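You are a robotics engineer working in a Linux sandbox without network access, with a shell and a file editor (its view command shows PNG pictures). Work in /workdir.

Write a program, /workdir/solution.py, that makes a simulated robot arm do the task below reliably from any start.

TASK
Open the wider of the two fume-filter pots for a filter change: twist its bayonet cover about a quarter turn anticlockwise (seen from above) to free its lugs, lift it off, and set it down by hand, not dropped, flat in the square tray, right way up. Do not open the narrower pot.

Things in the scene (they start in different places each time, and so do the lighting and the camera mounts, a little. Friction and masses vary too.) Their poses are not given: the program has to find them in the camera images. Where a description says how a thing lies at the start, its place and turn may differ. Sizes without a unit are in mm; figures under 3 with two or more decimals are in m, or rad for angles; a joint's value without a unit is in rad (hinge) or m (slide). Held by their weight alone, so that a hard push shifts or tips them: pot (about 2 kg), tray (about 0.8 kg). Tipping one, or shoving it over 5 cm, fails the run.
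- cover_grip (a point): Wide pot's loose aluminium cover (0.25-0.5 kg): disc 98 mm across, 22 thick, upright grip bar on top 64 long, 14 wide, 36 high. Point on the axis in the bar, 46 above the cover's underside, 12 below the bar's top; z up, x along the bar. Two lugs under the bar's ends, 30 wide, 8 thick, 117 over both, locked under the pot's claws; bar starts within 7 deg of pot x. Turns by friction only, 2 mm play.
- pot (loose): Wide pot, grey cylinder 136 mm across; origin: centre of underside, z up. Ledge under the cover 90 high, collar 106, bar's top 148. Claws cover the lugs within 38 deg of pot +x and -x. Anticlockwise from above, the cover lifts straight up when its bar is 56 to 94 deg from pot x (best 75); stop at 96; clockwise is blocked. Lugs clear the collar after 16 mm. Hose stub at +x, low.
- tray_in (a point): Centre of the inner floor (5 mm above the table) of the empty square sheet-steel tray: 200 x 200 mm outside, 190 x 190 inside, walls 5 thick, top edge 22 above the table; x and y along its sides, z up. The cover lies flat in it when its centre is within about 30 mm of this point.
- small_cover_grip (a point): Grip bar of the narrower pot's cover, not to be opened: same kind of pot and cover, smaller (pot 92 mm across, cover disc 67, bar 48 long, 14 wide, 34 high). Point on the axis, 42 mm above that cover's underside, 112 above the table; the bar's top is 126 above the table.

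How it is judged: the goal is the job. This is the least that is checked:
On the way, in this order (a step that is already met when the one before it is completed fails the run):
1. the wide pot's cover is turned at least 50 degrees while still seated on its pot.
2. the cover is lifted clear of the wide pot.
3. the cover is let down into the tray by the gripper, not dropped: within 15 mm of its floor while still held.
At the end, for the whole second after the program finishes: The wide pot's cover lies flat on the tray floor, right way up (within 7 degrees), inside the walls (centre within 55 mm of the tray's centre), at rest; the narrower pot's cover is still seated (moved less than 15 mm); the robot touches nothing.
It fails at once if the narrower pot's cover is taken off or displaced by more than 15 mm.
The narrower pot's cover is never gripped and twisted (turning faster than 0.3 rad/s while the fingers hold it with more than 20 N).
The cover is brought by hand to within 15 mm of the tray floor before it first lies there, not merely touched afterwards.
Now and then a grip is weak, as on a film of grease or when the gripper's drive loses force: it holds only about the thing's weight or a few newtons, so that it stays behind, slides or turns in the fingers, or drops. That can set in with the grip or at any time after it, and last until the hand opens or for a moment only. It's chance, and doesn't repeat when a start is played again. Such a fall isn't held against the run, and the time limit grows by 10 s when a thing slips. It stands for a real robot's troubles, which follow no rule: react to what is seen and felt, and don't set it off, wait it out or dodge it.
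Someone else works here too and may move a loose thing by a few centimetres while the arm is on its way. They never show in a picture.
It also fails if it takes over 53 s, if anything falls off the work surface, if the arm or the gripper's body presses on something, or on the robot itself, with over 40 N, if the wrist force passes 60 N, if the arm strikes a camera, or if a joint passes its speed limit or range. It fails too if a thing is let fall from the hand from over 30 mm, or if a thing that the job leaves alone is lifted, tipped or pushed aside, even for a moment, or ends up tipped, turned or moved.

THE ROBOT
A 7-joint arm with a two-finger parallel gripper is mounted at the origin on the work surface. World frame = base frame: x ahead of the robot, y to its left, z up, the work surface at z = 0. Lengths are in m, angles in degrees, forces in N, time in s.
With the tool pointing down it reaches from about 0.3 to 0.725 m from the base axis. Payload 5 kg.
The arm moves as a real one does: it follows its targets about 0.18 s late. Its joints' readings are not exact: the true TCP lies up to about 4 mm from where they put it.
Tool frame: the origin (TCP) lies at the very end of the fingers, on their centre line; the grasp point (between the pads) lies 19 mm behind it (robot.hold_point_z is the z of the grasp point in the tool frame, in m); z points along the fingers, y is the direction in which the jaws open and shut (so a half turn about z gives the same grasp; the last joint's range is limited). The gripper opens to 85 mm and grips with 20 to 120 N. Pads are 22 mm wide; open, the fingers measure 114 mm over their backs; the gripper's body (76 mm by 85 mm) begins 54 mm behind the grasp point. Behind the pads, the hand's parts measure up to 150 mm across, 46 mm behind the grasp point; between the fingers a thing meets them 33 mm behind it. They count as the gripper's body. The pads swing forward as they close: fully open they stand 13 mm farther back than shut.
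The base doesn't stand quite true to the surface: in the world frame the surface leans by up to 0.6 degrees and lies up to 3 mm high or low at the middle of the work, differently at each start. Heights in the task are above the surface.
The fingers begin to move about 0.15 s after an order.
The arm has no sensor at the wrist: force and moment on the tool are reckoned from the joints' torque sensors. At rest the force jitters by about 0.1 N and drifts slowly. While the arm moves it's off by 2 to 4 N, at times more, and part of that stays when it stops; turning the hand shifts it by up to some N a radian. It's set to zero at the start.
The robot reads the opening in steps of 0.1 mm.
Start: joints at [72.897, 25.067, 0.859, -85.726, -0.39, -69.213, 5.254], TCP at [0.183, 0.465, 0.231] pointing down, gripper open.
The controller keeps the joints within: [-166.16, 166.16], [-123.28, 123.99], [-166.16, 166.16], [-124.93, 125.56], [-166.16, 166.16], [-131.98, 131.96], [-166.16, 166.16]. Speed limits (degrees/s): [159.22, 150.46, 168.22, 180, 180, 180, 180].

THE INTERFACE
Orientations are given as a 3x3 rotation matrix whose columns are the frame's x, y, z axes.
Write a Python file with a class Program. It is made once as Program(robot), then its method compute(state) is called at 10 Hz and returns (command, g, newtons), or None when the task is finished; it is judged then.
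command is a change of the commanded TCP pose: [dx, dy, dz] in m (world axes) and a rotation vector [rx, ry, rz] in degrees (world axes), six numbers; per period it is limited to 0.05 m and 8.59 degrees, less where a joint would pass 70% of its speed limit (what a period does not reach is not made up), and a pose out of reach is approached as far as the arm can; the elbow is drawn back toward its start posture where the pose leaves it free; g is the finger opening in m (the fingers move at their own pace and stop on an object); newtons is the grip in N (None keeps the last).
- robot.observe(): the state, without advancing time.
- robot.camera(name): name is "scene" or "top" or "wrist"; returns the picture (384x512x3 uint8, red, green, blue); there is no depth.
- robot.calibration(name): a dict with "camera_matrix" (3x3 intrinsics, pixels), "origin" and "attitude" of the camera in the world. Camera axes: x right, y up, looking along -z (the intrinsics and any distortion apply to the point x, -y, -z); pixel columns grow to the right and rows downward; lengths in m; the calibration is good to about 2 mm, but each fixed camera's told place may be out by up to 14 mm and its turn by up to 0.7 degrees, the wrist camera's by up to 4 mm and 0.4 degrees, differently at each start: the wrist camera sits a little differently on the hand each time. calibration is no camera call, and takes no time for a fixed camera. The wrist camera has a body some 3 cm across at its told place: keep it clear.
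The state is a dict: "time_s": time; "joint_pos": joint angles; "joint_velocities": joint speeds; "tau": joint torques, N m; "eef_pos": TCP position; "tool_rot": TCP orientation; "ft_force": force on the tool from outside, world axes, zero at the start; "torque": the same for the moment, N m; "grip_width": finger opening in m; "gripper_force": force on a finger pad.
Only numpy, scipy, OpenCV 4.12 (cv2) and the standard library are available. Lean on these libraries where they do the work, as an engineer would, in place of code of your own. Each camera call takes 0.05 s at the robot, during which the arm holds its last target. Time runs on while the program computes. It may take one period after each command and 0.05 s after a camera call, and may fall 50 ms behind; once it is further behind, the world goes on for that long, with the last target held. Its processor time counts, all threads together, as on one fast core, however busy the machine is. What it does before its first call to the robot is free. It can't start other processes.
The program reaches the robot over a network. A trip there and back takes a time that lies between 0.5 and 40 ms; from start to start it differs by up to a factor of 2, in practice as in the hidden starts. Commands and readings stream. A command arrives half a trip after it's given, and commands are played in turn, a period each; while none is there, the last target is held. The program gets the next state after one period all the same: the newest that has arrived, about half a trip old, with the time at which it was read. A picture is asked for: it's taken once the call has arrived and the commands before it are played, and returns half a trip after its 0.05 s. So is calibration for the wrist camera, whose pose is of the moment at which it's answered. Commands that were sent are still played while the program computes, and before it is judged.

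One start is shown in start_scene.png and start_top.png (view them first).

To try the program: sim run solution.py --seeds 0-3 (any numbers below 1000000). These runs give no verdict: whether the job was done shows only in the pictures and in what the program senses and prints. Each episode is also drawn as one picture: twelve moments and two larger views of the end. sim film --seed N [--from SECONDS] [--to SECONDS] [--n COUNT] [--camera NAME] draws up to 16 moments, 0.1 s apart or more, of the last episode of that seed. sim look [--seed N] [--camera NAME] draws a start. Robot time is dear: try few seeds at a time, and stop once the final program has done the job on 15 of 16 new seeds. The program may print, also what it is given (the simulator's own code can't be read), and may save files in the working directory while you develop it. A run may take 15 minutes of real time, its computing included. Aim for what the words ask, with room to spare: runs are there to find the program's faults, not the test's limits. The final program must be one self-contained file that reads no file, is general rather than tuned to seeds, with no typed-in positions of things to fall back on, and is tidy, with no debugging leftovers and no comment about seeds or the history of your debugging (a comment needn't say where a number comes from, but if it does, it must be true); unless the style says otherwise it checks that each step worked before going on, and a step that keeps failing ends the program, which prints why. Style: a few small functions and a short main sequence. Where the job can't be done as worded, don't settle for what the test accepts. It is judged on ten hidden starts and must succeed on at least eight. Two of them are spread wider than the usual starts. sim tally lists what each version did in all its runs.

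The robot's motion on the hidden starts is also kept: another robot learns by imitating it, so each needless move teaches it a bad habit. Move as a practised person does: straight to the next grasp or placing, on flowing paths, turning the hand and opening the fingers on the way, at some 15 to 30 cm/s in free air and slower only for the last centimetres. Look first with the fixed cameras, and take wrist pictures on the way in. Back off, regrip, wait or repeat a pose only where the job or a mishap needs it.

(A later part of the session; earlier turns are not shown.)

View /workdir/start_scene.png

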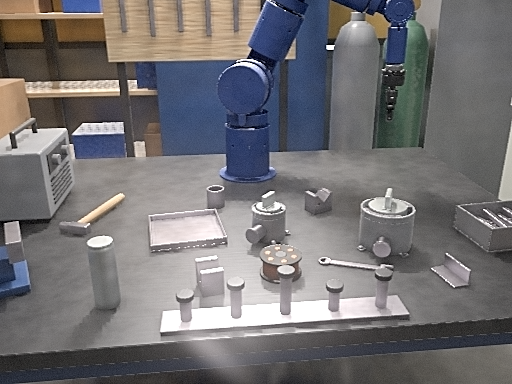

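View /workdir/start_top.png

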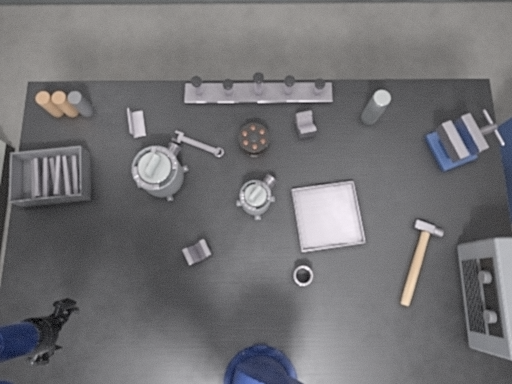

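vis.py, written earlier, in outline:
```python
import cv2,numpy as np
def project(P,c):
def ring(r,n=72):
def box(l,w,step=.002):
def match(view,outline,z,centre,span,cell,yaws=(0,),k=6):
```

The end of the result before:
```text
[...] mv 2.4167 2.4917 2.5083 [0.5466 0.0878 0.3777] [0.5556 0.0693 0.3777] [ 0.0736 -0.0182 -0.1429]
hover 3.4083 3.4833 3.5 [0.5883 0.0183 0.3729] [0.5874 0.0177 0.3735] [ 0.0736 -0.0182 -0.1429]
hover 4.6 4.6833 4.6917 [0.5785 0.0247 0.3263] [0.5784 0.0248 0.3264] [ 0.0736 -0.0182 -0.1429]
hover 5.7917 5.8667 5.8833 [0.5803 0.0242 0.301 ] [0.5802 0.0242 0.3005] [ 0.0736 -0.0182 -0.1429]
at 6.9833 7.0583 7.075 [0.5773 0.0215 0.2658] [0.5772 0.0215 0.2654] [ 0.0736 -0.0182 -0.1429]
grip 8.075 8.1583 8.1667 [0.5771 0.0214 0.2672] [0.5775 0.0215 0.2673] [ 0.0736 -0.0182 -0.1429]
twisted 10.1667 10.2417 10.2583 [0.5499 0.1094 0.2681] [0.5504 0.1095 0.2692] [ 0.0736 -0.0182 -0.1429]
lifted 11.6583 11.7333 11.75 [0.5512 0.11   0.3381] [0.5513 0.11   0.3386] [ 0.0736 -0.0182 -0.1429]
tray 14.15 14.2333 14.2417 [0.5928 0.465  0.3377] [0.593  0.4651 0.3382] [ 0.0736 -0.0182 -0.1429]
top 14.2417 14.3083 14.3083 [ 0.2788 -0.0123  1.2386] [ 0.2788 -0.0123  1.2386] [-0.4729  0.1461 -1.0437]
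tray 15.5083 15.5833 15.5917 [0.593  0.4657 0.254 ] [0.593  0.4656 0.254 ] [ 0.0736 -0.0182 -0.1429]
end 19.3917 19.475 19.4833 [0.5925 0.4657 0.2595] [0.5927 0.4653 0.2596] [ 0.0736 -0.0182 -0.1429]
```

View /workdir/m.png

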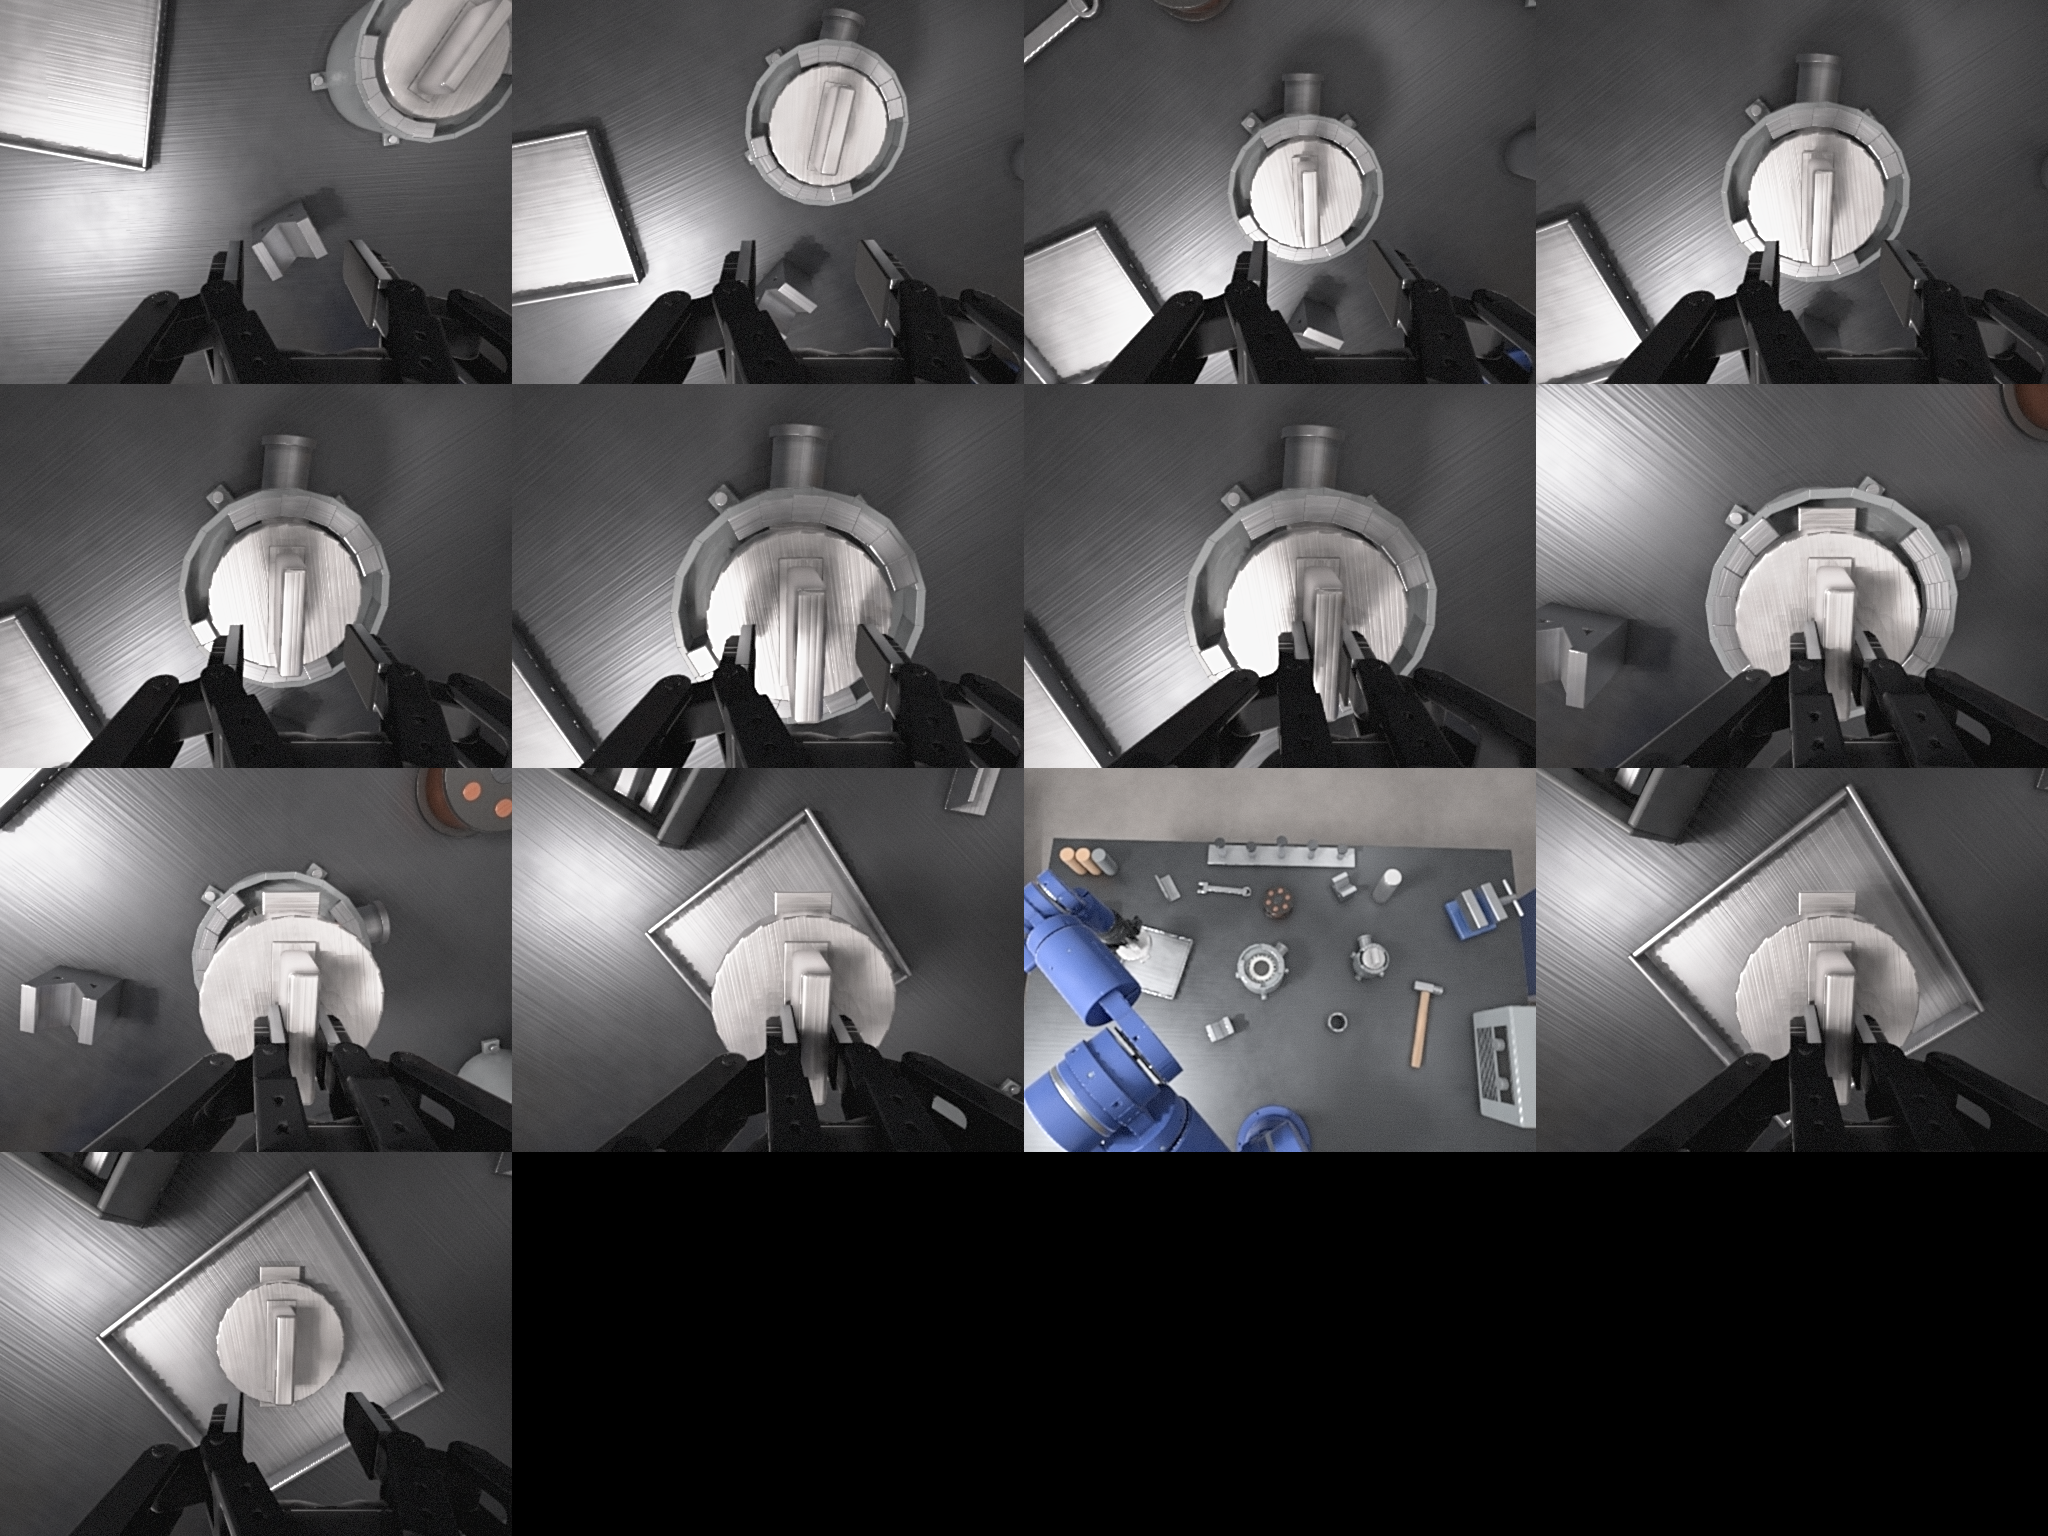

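```bash
cd /workdir; cat > t2.py <<'E'
from vis import *; import pickle,glob,time
from scipy.optimize import least_squares
np.set_printoptions(precision=4,suppress=True,linewidth=200)
def fit(view,p):
    im,c=view; g=cv2.GaussianBlur(cv2.cvtColor(im,cv2.COLOR_RGB2GRAY).astype('f4'),(0,0),.8)
    a=ring(1,96)[:,2]; rays=np.c_[np.cos(a),np.sin(a),0*a]; off=np.linspace(-.004,.004,41)
    p=np.array(p)
    for _ in range(2):
        u=project(p+rays[:,None]*(.049+off)[:,None],c).astype('f4')
        f=-np.gradient(cv2.remap(g,u,None,cv2.INTER_CUBIC),axis=1)
        e=off[f.argmax(1)]; w=np.clip(f.max(1)/np.percentile(f.max(1),70),0,1)
        A=np.c_[rays[:,:2],1+0*a]
        d=least_squares(lambda d:w*(A@d-e)*1000,np.zeros(3),loss='cauchy',f_scale=.4,x_scale=.001).x
        p=c['origin']+(p+[d[0],d[1],0]-c['origin'])*.049/(.049+d[2])
    return p,np.mean(abs(A@d-e)<.0008)
for f in sorted(glob.glob('d/q_*')):
    log,pics=pickle.load(open(f,'rb')); print()
    pot=log[80][1][:2]; 
    for tag,im,c0,c,t0,t1,t2 in pics[2:]:
        if tag=='top': continue
        for cc in ([c0,c] if tag=='mv' else [c]):
            near=pot if tag in('mv','hover') else t2['eef_pos'][:2]
            z=.112 if tag in('mv','hover') else .027 if tag=='end' else t2['eef_pos'][2]-.012
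            t=time.process_time()
            m=match((im,cc),ring(.049),z,near,(.06,.06),.0015)
            p,q=fit((im,cc),[m[1],m[2],z]); t=time.process_time()-t
            b=match((im,cc),box(.064,.014),p[2]+.036,p,(.004,.004),.001,np.radians(np.arange(-90,90,2)))
            print(tag,np.array(m),p,'%.2f'%q,(p-t2['eef_pos'])@t2['tool_rot'],np.array(b),'%.3f'%t)
        if tag in('tray','end'):
            t=time.process_time()
            print('   tray',np.array(match((im,c),box(.195,.195),.022,near,(.08,.08),.003,np.radians(np.arange(-45,45,3)))),time.process_time()-t)
E
python3 t2.py
```

```text

mv [ 0.7811  0.6125 -0.2995  0.    ] [ 0.6134 -0.3001  0.1112] 0.92 [-0.0097  0.11    0.1263] [ 0.4788  0.6124 -0.3001  0.6283] 0.025
mv [ 0.7907  0.6215 -0.3205  0.    ] [ 0.6217 -0.3221  0.1101] 0.91 [-0.0163  0.1324  0.1276] [ 0.4779  0.6207 -0.3221  0.6283] 0.019
hover [ 0.9094  0.614  -0.301   0.    ] [ 0.6137 -0.3019  0.1101] 0.94 [0.0003 0.0253 0.1206] [ 0.6937  0.6157 -0.3009  0.6283] 0.017
hover [ 0.8634  0.614  -0.301   0.    ] [ 0.6131 -0.3017  0.1116] 0.91 [0.0001 0.0048 0.0702] [ 0.5989  0.6131 -0.3027  0.6283] 0.017
hover [ 0.6779  0.614  -0.301   0.    ] [ 0.613  -0.3017  0.1115] 0.78 [-0.0016  0.0041  0.048 ] [ 0.4869  0.613  -0.3027  0.6283] 0.016
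at [ 0.5626  0.6132 -0.3013  0.    ] [ 0.6132 -0.3021  0.1124] 0.78 [0.0002 0.0048 0.0104] [ 0.4331  0.6122 -0.3001  0.6283] 0.017
grip [ 0.599   0.6112 -0.2972  0.    ] [ 0.6102 -0.297   0.1148] 0.73 [ 0.0002 -0.002   0.0096] [ 0.5439  0.6112 -0.299   0.7679] 0.016
twisted [ 0.5516  0.6068 -0.2997  0.    ] [ 0.6062 -0.2999  0.1158] 0.64 [ 0.0006 -0.0021  0.0103] [ 0.5177  0.6102 -0.2989 -1.117 ] 0.016
lifted [ 0.4973  0.6092 -0.3003  0.    ] [ 0.6086 -0.2991  0.1853] 0.66 [ 0.0005 -0.0021  0.0101] [ 0.4921  0.6126 -0.3031 -1.0472] 0.019
tray [0.4553 0.5969 0.2855 0.    ] [0.5969 0.2831 0.1834] 0.64 [-0.0003 -0.0018  0.0119] [ 0.4949  0.5999  0.2831 -1.0821] 0.017
   tray [0.4844 0.6074 0.263  0.    ] 0.08976372800000032
tray [0.4081 0.5967 0.2854 0.    ] [0.5967 0.283  0.0987] 0.66 [-0.0003 -0.0017  0.0124] [ 0.498   0.5997  0.283  -1.0821] 0.019
   tray [0.512  0.6132 0.2539 0.    ] 0.0880483889999999
end [0.716  0.5963 0.2839 0.    ] [0.5965 0.2825 0.0231] 0.88 [-0.0008 -0.0017  0.0907] [ 0.6761  0.5955  0.2835 -1.2217] 0.018
   tray [0.5408 0.6128 0.2599 0.    ] 0.09379845299999978

mv [0.9445 0.5065 0.0515 0.    ] [0.5072 0.0516 0.1135] 0.94 [0.036  0.0219 0.1206] [ 0.6031  0.5052  0.0496 -0.6283] 0.017
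mv [0.9454 0.514  0.035  0.    ] [0.5141 0.035  0.1132] 0.94 [0.0498 0.0334 0.1209] [ 0.6132  0.5131  0.035  -0.6632] 0.018
hover [0.8972 0.5065 0.0485 0.    ] [0.5069 0.0489 0.1141] 0.91 [-0.0088  0.0066  0.1165] [ 0.7017  0.5069  0.0509 -0.5934] 0.017
hover [0.7909 0.508  0.0485 0.    ] [0.508  0.0486 0.1145] 0.84 [0.0024 0.0008 0.0692] [ 0.6279  0.509   0.0506 -0.5934] 0.017
hover [0.6981 0.508  0.0485 0.    ] [0.5075 0.0482 0.114 ] 0.76 [0.0006 0.0019 0.0439] [ 0.6621  0.5075  0.0512 -0.5934] 0.017
at [0.5121 0.506  0.0487 0.    ] [0.5078 0.0479 0.1147] 0.60 [ 0.0019 -0.0004  0.008 ] [ 0.687   0.5078  0.0499 -0.5934] 0.020
grip [0.5469 0.5068 0.0458 0.    ] [0.5071 0.0464 0.1155] 0.59 [0.0016 0.0019 0.0089] [ 0.5323  0.5071  0.0454 -0.3491] 0.021
twisted [0.5083 0.509  0.0467 0.    ] [0.5088 0.0481 0.118 ] 0.67 [0.0021 0.0018 0.0083] [0.5377 0.5108 0.0471 0.8727] 0.020
lifted [0.5037 0.5084 0.0473 0.    ] [0.5093 0.0487 0.187 ] 0.66 [0.0017 0.0017 0.0086] [0.52   0.5093 0.0447 0.8727] 0.019
tray [0.5029 0.5513 0.4024 0.    ] [0.5504 0.4035 0.1861] 0.75 [0.0014 0.0017 0.0091] [0.481  0.5514 0.4005 0.8727] 0.019
   tray [ 0.4818  0.5273  0.3979 -0.3142] 0.09229892100000026
tray [0.4301 0.5498 0.403  0.    ] [0.5504 0.4038 0.1012] 0.71 [0.0011 0.0019 0.0099] [0.4842 0.5514 0.4008 0.8727] 0.018
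   tray [ 0.5265  0.5393  0.3895 -0.2618] 0.08801230599999954
end [0.8024 0.551  0.404  0.    ] [0.5515 0.4041 0.0302] 0.84 [0.0029 0.0021 0.0866] [0.5156 0.5515 0.4051 0.7679] 0.020
   tray [ 0.6284  0.539   0.389  -0.2618] 0.08654806099999934
```

```bash
cd /workdir; cat > solution.py <<'E'
"""Twist the bayonet cover off the wide fume-filter pot and set it down in the tray.

Poses are [x, y, z, yaw] in m and rad, and the hand always points down. A cover's z is
that of its underside, its yaw that of its bar. Each step is a generator that yields one
command per period and raises Setback if it did not work.
"""
from itertools import zip_longest

import cv2
import numpy as np
from scipy.optimize import least_squares
from scipy.spatial.transform import Rotation, Slerp

# The things.
DISC_RADIUS, DISC_TOP, BAR_TOP = 0.049, 0.022, 0.058
LEDGE, TRAY_FLOOR, TRAY_RIM = 0.090, 0.005, 0.022
UNLOCK_TURN = np.radians(75)
BAR_WIDTHS = (0.010, 0.016)     # finger openings that mean the bar is held squarely

# The robot and its motion.
PERIOD, EXPOSURE = 0.1, 0.05
SPEED, TURN_SPEED, CREEP_SPEED = 0.24, 0.9, 0.015
REACH, WRIST_RANGE = 0.715, np.radians(145)
OPENING, FIRM, GENTLE = 0.050, 50, 20
GRASP = 0.034                   # fingertips above the cover's underside
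HOVER, CARRY, SEARCH = 0.215, 0.195, 0.28   # heights of the fingertips
ATTEMPTS = 4
UP = np.array([0.0, 0.0, 1.0, 0.0])


class Setback(Exception):
    """A step did not work: the cover has to be found and picked again."""


class Failure(Exception):
    """The job cannot go on."""


# ---------------------------------------------------------------- vision

def ring(radius):
    """A circle as rows of x, y and the direction across the edge."""
    a = np.linspace(0, 2 * np.pi, 96, endpoint=False)
    return np.c_[radius * np.cos(a), radius * np.sin(a), a]


def box(length, width):
    """A rectangle as rows of x, y and the direction across the edge."""
    xs, ys = (np.arange(0.001 - size / 2, size / 2, 0.002) for size in (length, width))
    return np.array([(x, side * width / 2, np.pi / 2) for x in xs for side in (-1, 1)]
                    + [(side * length / 2, y, 0) for y in ys for side in (-1, 1)])


DISC, BAR, TRAY = ring(DISC_RADIUS), box(0.064, 0.014), box(0.197, 0.197)
WIDE_POT, NARROW_POT = np.r_[DISC, ring(0.068)], np.r_[ring(0.0335), ring(0.046)]


def gap(a, b):
    return np.hypot(a[0] - b[0], a[1] - b[1])


def around(middle, half_range, step):
    return middle + np.radians(np.arange(-half_range, half_range + step / 2, step))


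def sample(view, points):
    """Brightness at a grid of world points, NaN where they are out of the picture."""
    picture, camera = view
    rays = (points - camera["origin"]) @ camera["attitude"] * [1, -1, -1]
    pixels = rays @ camera["camera_matrix"].T
    grey = cv2.cvtColor(picture, cv2.COLOR_RGB2GRAY).astype(np.float32)
    return cv2.remap(cv2.GaussianBlur(grey, (0, 0), 0.8),
                     (pixels[..., :2] / pixels[..., 2:]).astype(np.float32),
                     None, cv2.INTER_LINEAR, borderValue=np.nan)


def match(view, outline, z, near, span, cell, yaws=(0.0,)):
    """Score (at most 1) and pose of the best fit of a level outline to the picture's edges."""
    pad = int(np.hypot(outline[:, 0], outline[:, 1]).max() / cell) + 2
    xs, ys = (middle + cell * np.arange(-n, n + 1)
              for middle, n in zip(near, (np.full(2, span) / cell).astype(int) + pad))
    plan = sample(view, np.dstack(np.broadcast_arrays(xs, ys[:, None], z)))
    dx, dy = (np.nan_to_num(cv2.Sobel(plan, -1, *axis, scale=1 / 8)) for axis in ((1, 0), (0, 1)))
    # Doubled gradient angles, so that light-on-dark and dark-on-light edges count alike.
    edges = np.dstack([dx * dx - dy * dy, 2 * dx * dy]) / (dx * dx + dy * dy + 16)[..., None]
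    fits = []
    for yaw in yaws:
        points = (outline[:, 0] + 1j * outline[:, 1]) * np.exp(1j * yaw) / cell
        rows, columns = np.round([points.imag, points.real]).astype(int) + pad
        angles = 2 * (outline[:, 2] + yaw)
        template = np.zeros((2 * pad + 1, 2 * pad + 1, 2), np.float32)
        np.add.at(template, (rows, columns), np.c_[np.cos(angles), np.sin(angles)] / len(angles))
        _, score, _, (i, j) = cv2.minMaxLoc(cv2.matchTemplate(edges, template, cv2.TM_CCORR))
        fits.append((score, np.array([xs[i + pad], ys[j + pad], z, yaw])))
    return best(fits)


def best(fits):
    return max(fits, key=lambda fit: fit[0])


def find_disc(view, near, span, heights, cell=0.0015):
    """Score and position of the cover: a coarse match, then a circle whose size gives z."""
    score, pose = best(match(view, DISC, z + DISC_TOP, near, span, cell) for z in heights)
    centre, eye = pose[:3], view[1]["origin"]
    spokes = ring(1.0) * [1, 1, 0]
    offsets = np.linspace(-0.004, 0.004, 41)
    for _ in range(2):
        profiles = sample(view, centre + spokes[:, None] * (DISC_RADIUS + offsets)[:, None])
        darkening = np.nan_to_num(-np.gradient(profiles, axis=1))
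        edge, strength = offsets[darkening.argmax(axis=1)], darkening.max(axis=1)
        weights = np.clip(strength / max(np.percentile(strength, 70), 0.1), 0, 1)
        dx, dy, dr = least_squares(lambda d: 1000 * weights * ((spokes + [0, 0, 1]) @ d - edge),
                                   np.zeros(3), loss="cauchy", f_scale=0.4, x_scale=0.001).x
        centre = eye + (centre + [dx, dy, 0] - eye) * DISC_RADIUS / (DISC_RADIUS + dr)
    return score, centre - [0, 0, DISC_TOP]


def find_cover(view, near, span, z, yaws, cell=0.0015):
    """Score and pose of a cover that lies free, from its disc and its bar."""
    disc_score, centre = find_disc(view, near, span, [z], cell)
    bar_score, bar = match(view, BAR, centre[2] + BAR_TOP, centre, 0.008, 0.001, yaws)
    return (disc_score + bar_score) / 2, np.r_[centre, bar[3]]


def survey(robot):
    """Rough poses of the wide cover, the narrow pot and the tray from the top camera."""
    view = robot.camera("top"), robot.calibration("top")
    front = (0.5, 0.0), (0.26, 0.54)    # middle and half size of the table within reach
    wide_score, wide = match(view, WIDE_POT, LEDGE + DISC_TOP, *front, 0.0025)
    _, narrow = match(view, NARROW_POT, 0.09, *front, 0.0025)
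    _, bar = match(view, BAR, LEDGE + BAR_TOP, wide, 0.005, 0.002, around(0, 90, 4))
    tray_score, tray = match(view, TRAY, TRAY_RIM, *front, 0.005, around(0, 45, 3))
    if min(wide_score, tray_score) < 0.5:
        raise Failure("the top camera does not show both the wide pot and the tray")
    return np.r_[wide[:2], LEDGE, bar[3]], narrow, tray


def find_tray(view, tray):
    """The tray's pose in a wrist picture, or the given one if too little of it shows."""
    score, seen = match(view, TRAY, TRAY_RIM, tray, 0.08, 0.004, around(tray[3], 15, 3))
    return seen if score > 0.3 else tray


# ---------------------------------------------------------------- motion

class Arm:
    """Plays smooth moves. One planned before the last has ended is blended into it."""

    def __init__(self, robot):
        self.robot, self.state = robot, robot.observe()
        position, turn = self.state["eef_pos"], self.state["tool_rot"]
        self.goal = np.r_[position, np.arctan2(turn[1, 0], turn[0, 0])]
        self.steps = []
        self.opening, self.newtons = OPENING, FIRM
        camera = robot.calibration("wrist")
        self.lens = camera["camera_matrix"]
        self.mount = (camera["origin"] - position) @ turn, turn.T @ camera["attitude"]

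    @property
    def position(self):
        return np.array(self.state["eef_pos"])

    @property
    def force(self):
        return np.array(self.state["ft_force"])

    def plan(self, goal, seconds=0.0):
        """Add a move to goal that takes at least the given time."""
        move = goal - self.goal
        seconds = max(seconds, 0.3 + np.linalg.norm(move[:3]) / SPEED, abs(move[3]) / TURN_SPEED)
        u = np.linspace(0, 1, int(np.ceil(seconds / PERIOD)) + 1)
        steps = np.outer(np.diff(u * u * (3 - 2 * u)), move)
        self.steps = [a + b for a, b in zip_longest(self.steps, steps, fillvalue=0)]
        self.goal = self.goal + move

    def shift(self, move):
        """Add a small move that is sent all at once in the next period."""
        self.steps[:1] = [sum(self.steps[:1], move)]
        self.goal = self.goal + move

    def halt(self):
        self.goal = self.goal - sum(self.steps)
        self.steps = []

    def tick(self):
        step = self.steps.pop(0) if self.steps else np.zeros(4)
        return [*step[:3], 0.0, 0.0, np.degrees(step[3])], self.opening, self.newtons

    def run(self, leave=0, until=lambda: False):
        """Play the plan but for its last periods. Returns True if `until` cut it short."""
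        while len(self.steps) > leave:
            yield self.tick()
            if until():
                self.halt()
                return True
        return False

    def wait(self, periods):
        for _ in range(periods):
            yield self.tick()

    def look(self):
        """A wrist picture with the camera's pose, and the TCP, at the moment it was taken."""
        picture = self.robot.camera("wrist")
        before, after = self.state, self.robot.observe()
        share = max(0.0, 1 - EXPOSURE / max(after["time_s"] - before["time_s"], EXPOSURE))
        tcp = (1 - share) * before["eef_pos"] + share * after["eef_pos"]
        turns = Rotation.from_matrix([before["tool_rot"], after["tool_rot"]])
        turn = Slerp([0, 1], turns)(share).as_matrix()
        camera = {"camera_matrix": self.lens, "origin": tcp + turn @ self.mount[0],
                  "attitude": turn @ self.mount[1]}
        return (picture, camera), tcp

    def empty(self):
        return self.state["grip_width"] < BAR_WIDTHS[0]

    def holds_squarely(self):
        return BAR_WIDTHS[0] <= self.state["grip_width"] <= BAR_WIDTHS[1]


def above(spot, z, yaw):
    """A hand pose over a spot, kept within the arm's reach and the wrist's range."""
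    bearing, radius = np.arctan2(spot[1], spot[0]), min(gap(spot, (0, 0)), REACH)
    yaw = np.clip(yaw, bearing - WRIST_RANGE, bearing + WRIST_RANGE)
    return np.array([radius * np.cos(bearing), radius * np.sin(bearing), z, yaw])


def grasp_yaw(arm, cover, turn):
    """The yaw along the bar nearest to the hand's that leaves the wrist room for the turn."""
    bearing = np.arctan2(cover[1], cover[0])
    yaws = [yaw for yaw in cover[3] + np.pi * np.arange(-2, 3)
            if max(abs(yaw - bearing), abs(yaw + turn - bearing)) < WRIST_RANGE - 0.1]
    return min(yaws, key=lambda yaw: abs(yaw - arm.goal[3]))


def touch_down(arm, lowest):
    """Finish the planned descent and creep on. Returns True if something was touched."""
    unloaded = arm.force[2]
    while arm.goal[2] > lowest or arm.steps:
        if len(arm.steps) < 2 and arm.goal[2] > lowest:
            arm.shift(-CREEP_SPEED * PERIOD * UP)
        yield arm.tick()
        if arm.force[2] - unloaded > 5:
            arm.halt()
            arm.shift((arm.position[2] - arm.goal[2]) * UP)
            return True
    return False


# ---------------------------------------------------------------- steps

def approach(arm, cover, turn):
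    """Bring the open fingers just over the bar, correcting by the wrist camera on the way."""
    cover = np.r_[cover[:3], grasp_yaw(arm, cover, turn)]
    arm.plan(above(cover, HOVER, cover[3]))
    for looks in range(5):
        yield from arm.run(leave=1)
        yaws = around(cover[3], 14, 2) if looks else around(cover[3], 45, 3)
        score, seen = find_cover(arm.look()[0], cover, 0.08, cover[2], yaws)
        if score < 0.45:
            raise Setback("the cover is not where it was expected")
        if looks and gap(seen, cover) < 0.008:
            return seen
        cover = seen
        arm.plan(above(cover, cover[2] + BAR_TOP + 0.018, cover[3]), 0.6)
    raise Setback("the cover's place does not settle")


def grip(arm, cover, feel_way):
    """Come down astride the bar and close on it; feel the way if the cover may lie askew."""
    grasp = cover + GRASP * UP
    if feel_way:
        arm.plan(grasp + 0.012 * UP, 0.5)
        yield from touch_down(arm, grasp[2] + 0.003)
    else:
        arm.plan(grasp, 0.6)
        unloaded = arm.force[2]
        if (yield from arm.run(until=lambda: arm.force[2] - unloaded > 10)):
            raise Setback("the fingers came down on something")
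    arm.opening, arm.newtons = 0.0, FIRM
    for _ in range(10):
        yield arm.tick()
        if arm.holds_squarely() and arm.state["gripper_force"] > FIRM / 2:
            return
    raise Setback("no firm grip on the bar")


def twist(arm, turn, unloaded):
    """Turn the cover on its seat, giving way to any push from the pot."""
    arm.plan(arm.goal + [0, 0, 0, turn])
    for _ in range(len(arm.steps) + 1):
        push = arm.force - unloaded
        arm.shift(np.r_[np.clip(5e-5 * (push - np.clip(push, -6, 6)), -0.001, 0.001), 0])
        yield arm.tick()
    if not arm.holds_squarely():
        raise Setback("the bar turned in the fingers")


def lift(arm, z):
    """Lift straight up, and put the cover back if it is caught."""
    start, unloaded = arm.goal, arm.force[2]
    arm.plan(start + (z - start[2]) * UP, 0.9)
    if (yield from arm.run(leave=3, until=lambda: unloaded - arm.force[2] > 14)):
        arm.plan(start, 0.5)
        yield from arm.run()
        raise Setback("the cover is caught")


def carry(arm, goal, leave):
    arm.plan(goal)
    if (yield from arm.run(leave, until=arm.empty)):
        raise Setback("the cover slipped out of the fingers")


def set_down(arm, tray, floor, margin):
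    """Lower the cover to the tray's floor, watching the tray and how low the cover hangs."""
    for leave in (5, 3):
        view, tcp = arm.look()
        tray[:] = find_tray(view, tray)
        _, cover = find_disc(view, tcp, 0.012, tcp[2] - GRASP - np.arange(0, 0.025, 0.008), 0.002)
        contact = floor + np.clip(tcp[2] - cover[2], GRASP - 0.008, BAR_TOP)
        yield from carry(arm, above(tray, contact + margin, arm.goal[3]), leave)
    arm.newtons = GENTLE
    touched = yield from touch_down(arm, contact - margin - 0.005)
    if arm.empty():
        raise Setback("the cover slipped out of the fingers")
    print("cover set down" if touched else "cover lowered, though the floor was not felt")


def let_go(arm, z):
    arm.halt()
    arm.opening = OPENING
    yield from arm.wait(3)
    arm.plan(arm.goal + (z - arm.goal[2]) * UP)
    yield from arm.run()


def check_placed(arm, tray, floor):
    view, tcp = arm.look()
    score, cover = find_cover(view, tcp, 0.04, floor, around(arm.goal[3], 30, 3))
    if score < 0.4 or gap(cover, find_tray(view, tray)) > 0.045 or cover[2] > floor + 0.012:
        raise Setback("the cover is not lying flat in the tray")


def search(arm, narrow):
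    """Open the hand, rise and look for the cover around where it was last held."""
    spot, yaw = arm.position, arm.goal[3]
    if not arm.empty():
        yield from let_go(arm, max(arm.goal[2], HOVER - 0.04))
    arm.opening = OPENING
    for ahead in (-0.02, 0.10, -0.14):
        arm.plan(above(spot[:2] + ahead * np.array([np.cos(yaw), np.sin(yaw)]), SEARCH, yaw))
        yield from arm.run()
        yield from arm.wait(3)
        view, tcp = arm.look()
        fits = [find_cover(view, tcp, 0.22, z, around(0, 90, 5), 0.0025)
                for z in np.arange(0, 0.11, 0.018)]
        fits = [fit for fit in fits if fit[0] > 0.55 and gap(fit[1], narrow) > 0.05]
        if fits:
            return best(fits)[1]
    raise Failure("the cover is nowhere to be seen the right way up")


def turn_left(cover, unlocked_yaw):
    """How far the cover has yet to be turned; not at all once it is off its seat."""
    if unlocked_yaw is None:
        return UNLOCK_TURN
    turn = (unlocked_yaw - cover[3] + 1.0) % np.pi - 1.0
    return turn if abs(cover[2] - LEDGE) < 0.014 and abs(turn) > 0.1 else 0.0


def open_pot(arm):
    cover, narrow, tray = survey(arm.robot)
    unlocked_yaw = None
    for attempt in range(1, ATTEMPTS + 1):
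        try:
            cover = yield from approach(arm, cover, turn_left(cover, unlocked_yaw))
            if unlocked_yaw is None:
                unlocked_yaw = cover[3] + UNLOCK_TURN
                floor = cover[2] - LEDGE + TRAY_FLOOR
                margin = 0.005 + 0.01 * gap(cover, tray)    # the table may lean
            unloaded = arm.force
            yield from grip(arm, cover, feel_way=attempt > 1)
            if turn := turn_left(cover, unlocked_yaw):
                yield from twist(arm, turn, unloaded)
            height = CARRY if gap(cover, tray) > 0.08 else arm.goal[2] + 0.05
            yield from lift(arm, height)
            yield from carry(arm, above(tray, height, arm.goal[3]), leave=2)
            yield from set_down(arm, tray, floor, margin)
            yield from let_go(arm, floor + 0.13)
            check_placed(arm, tray, floor)
            print("done: the cover lies in the tray")
            return
        except Setback as setback:
            print(f"attempt {attempt}: {setback}")
            if attempt < ATTEMPTS:
                cover = yield from search(arm, narrow)
    raise Failure(f"{ATTEMPTS} attempts did not work")


class Program:
    def __init__(self, robot):
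        self.arm = Arm(robot)
        self.job = open_pot(self.arm)

    def compute(self, state):
        self.arm.state = state
        try:
            return next(self.job, None)
        except Failure as failure:
            print(f"stopped: {failure}")
            return None
E
cat > wrap.py <<'E'

import pickle,time
np.set_printoptions(precision=4,suppress=True,linewidth=200)
LOG=[];CALLS=[];NOW=[0]
def _w(name):
    f=globals()[name]
    def g(*a,**k):
        r=f(*a,**k); CALLS.append((name,NOW[0],a,r))
        if name!='find_disc' or len(a[3])>1: print('%.1f'%NOW[0],name,r if name=='find_tray' else ('%.2f'%r[0],r[1]))
        return r
    globals()[name]=g
for n in('find_cover','find_tray','find_disc'):_w(n)
_s=survey
def survey(robot):
    r=_s(robot); print('survey',*r); return r
_P=Program
class Program(_P):
    def compute(s,st):
        NOW[0]=st['time_s']
        c=super().compute(st)
        g=s.job; names=[]
        while g is not None and hasattr(g,'gi_code'): names.append(g.gi_code.co_name); g=g.gi_yieldfrom
        if c is not None and 'fault' in globals(): c=fault(s,st,names,c)
        LOG.append((st,c,names,s.arm.goal-sum(s.arm.steps)))
        if c is None:
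            f='/workdir/d/r_%d.pkl'%(time.time_ns()//1000%10**11); print(f); pickle.dump((LOG,CALLS),open(f,'wb'))
        return c
E
cat > show.py <<'E'
import pickle,sys,numpy as np
np.set_printoptions(precision=4,suppress=True,linewidth=200)
log,calls=pickle.load(open(sys.argv[1],'rb'))
a,b=(map(float,sys.argv[2:4]) if len(sys.argv)>2 else (0,99))
for st,c,n,p in log:
    if a<=st['time_s']<=b:
        R=st['tool_rot'];print('%.2f'%st['time_s'],n[1:2],p.round(3),st['eef_pos'],'%.2f'%np.arctan2(R[1,0],R[0,0]),st['ft_force'].round(0),'%.4f %.0f'%(st['grip_width'],st['gripper_force']),'%.0f'%st['joint_pos'][6])
E
cat solution.py wrap.py > dev.py; sim run dev.py --seeds 2-4
```

```text
seed 2: stopped at 9.96 s: the force at the wrist passed 60 N (9.96 s, 0.15 s of it while the program computed)
  peaks (forces smoothed over 0.04 s; joint_speed as a share of its limit): {'wrist_N': 63.26, 'joint_speed': 0.37}; upsets: ['tray was moved 19 mm at 8.3 s']
  printed:
    survey [ 0.585   0.275   0.09   -0.3142] [0.59   0.2775 0.09   0.    ] [ 0.47   -0.09    0.022  -0.1571]
    2.3 find_cover ('0.82', array([ 0.5682,  0.2676,  0.0896, -0.4712]))
    2.9 find_cover ('0.68', array([ 0.567 ,  0.2685,  0.0886, -0.4712]))
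    8.0 find_tray [ 0.458  -0.094   0.022  -0.1571]
    8.0 find_disc ('0.43', array([ 0.4806, -0.0529,  0.1673]))
    8.5 find_tray [ 0.474  -0.102   0.022  -0.1571]
    8.5 find_disc ('0.43', array([ 0.4708, -0.091 ,  0.1268]))
seed 3: ran (15.08 s, 0.18 s of it while the program computed)
  peaks (forces smoothed over 0.04 s; joint_speed as a share of its limit): {'wrist_N': 57.23, 'joint_speed': 0.37}; upsets: ['tray was moved 25 mm at 9.9 s']
  printed:
    survey [ 0.5475 -0.29    0.09    0.1047] [ 0.6075 -0.025   0.09    0.    ] [0.49  0.36  0.022 0.   ]
    4.0 find_cover ('0.82', array([ 0.5463, -0.281 ,  0.0875,  0.1047]))
    4.5 find_cover ('0.76', array([ 0.5457, -0.2807,  0.0868,  0.1047]))
    10.7 find_tray [0.482 0.384 0.022 0.   ]
    10.7 find_disc ('0.48', array([0.4931, 0.3311, 0.1689]))
    11.2 find_tray [0.482 0.376 0.022 0.   ]
    11.2 find_disc ('0.46', array([0.489 , 0.3714, 0.1249]))
    cover set down
    13.7 find_cover ('0.77', array([0.4833, 0.3757, 0.0024, 1.4137]))
    13.7 find_tray [0.482 0.384 0.022 0.   ]
    done: the cover lies in the tray
    /workdir/d/r_23784998785.pkl
seed 4: stopped at 9.26 s: the force at the wrist passed 60 N (9.26 s, 0.13 s of it while the program computed)
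  peaks (forces smoothed over 0.04 s; joint_speed as a share of its limit): {'wrist_N': 60.06, 'joint_speed': 0.37}
  printed:
    survey [ 0.5775  0.2875  0.09   -0.4538] [ 0.5575 -0.3425  0.09    0.    ] [0.55  0.06  0.022 0.   ]
    2.3 find_cover ('0.82', array([ 0.5857,  0.2867,  0.0888, -0.5061]))
    2.9 find_cover ('0.73', array([ 0.5847,  0.2873,  0.0893, -0.4712]))
    7.3 find_tray [0.562 0.06  0.022 0.   ]
    7.3 find_disc ('0.41', array([0.556 , 0.1049, 0.1657]))
    7.9 find_tray [0.558 0.06  0.022 0.   ]
    7.9 find_disc ('0.43', array([0.556 , 0.0594, 0.1266]))
    cover set down
seed 2 drawn, picture: /workdir/pics/film_7_2.png
seed 3 drawn, picture: /workdir/pics/film_7_3.png
seed 4 drawn, picture: /workdir/pics/film_7_4.png
3 run
```

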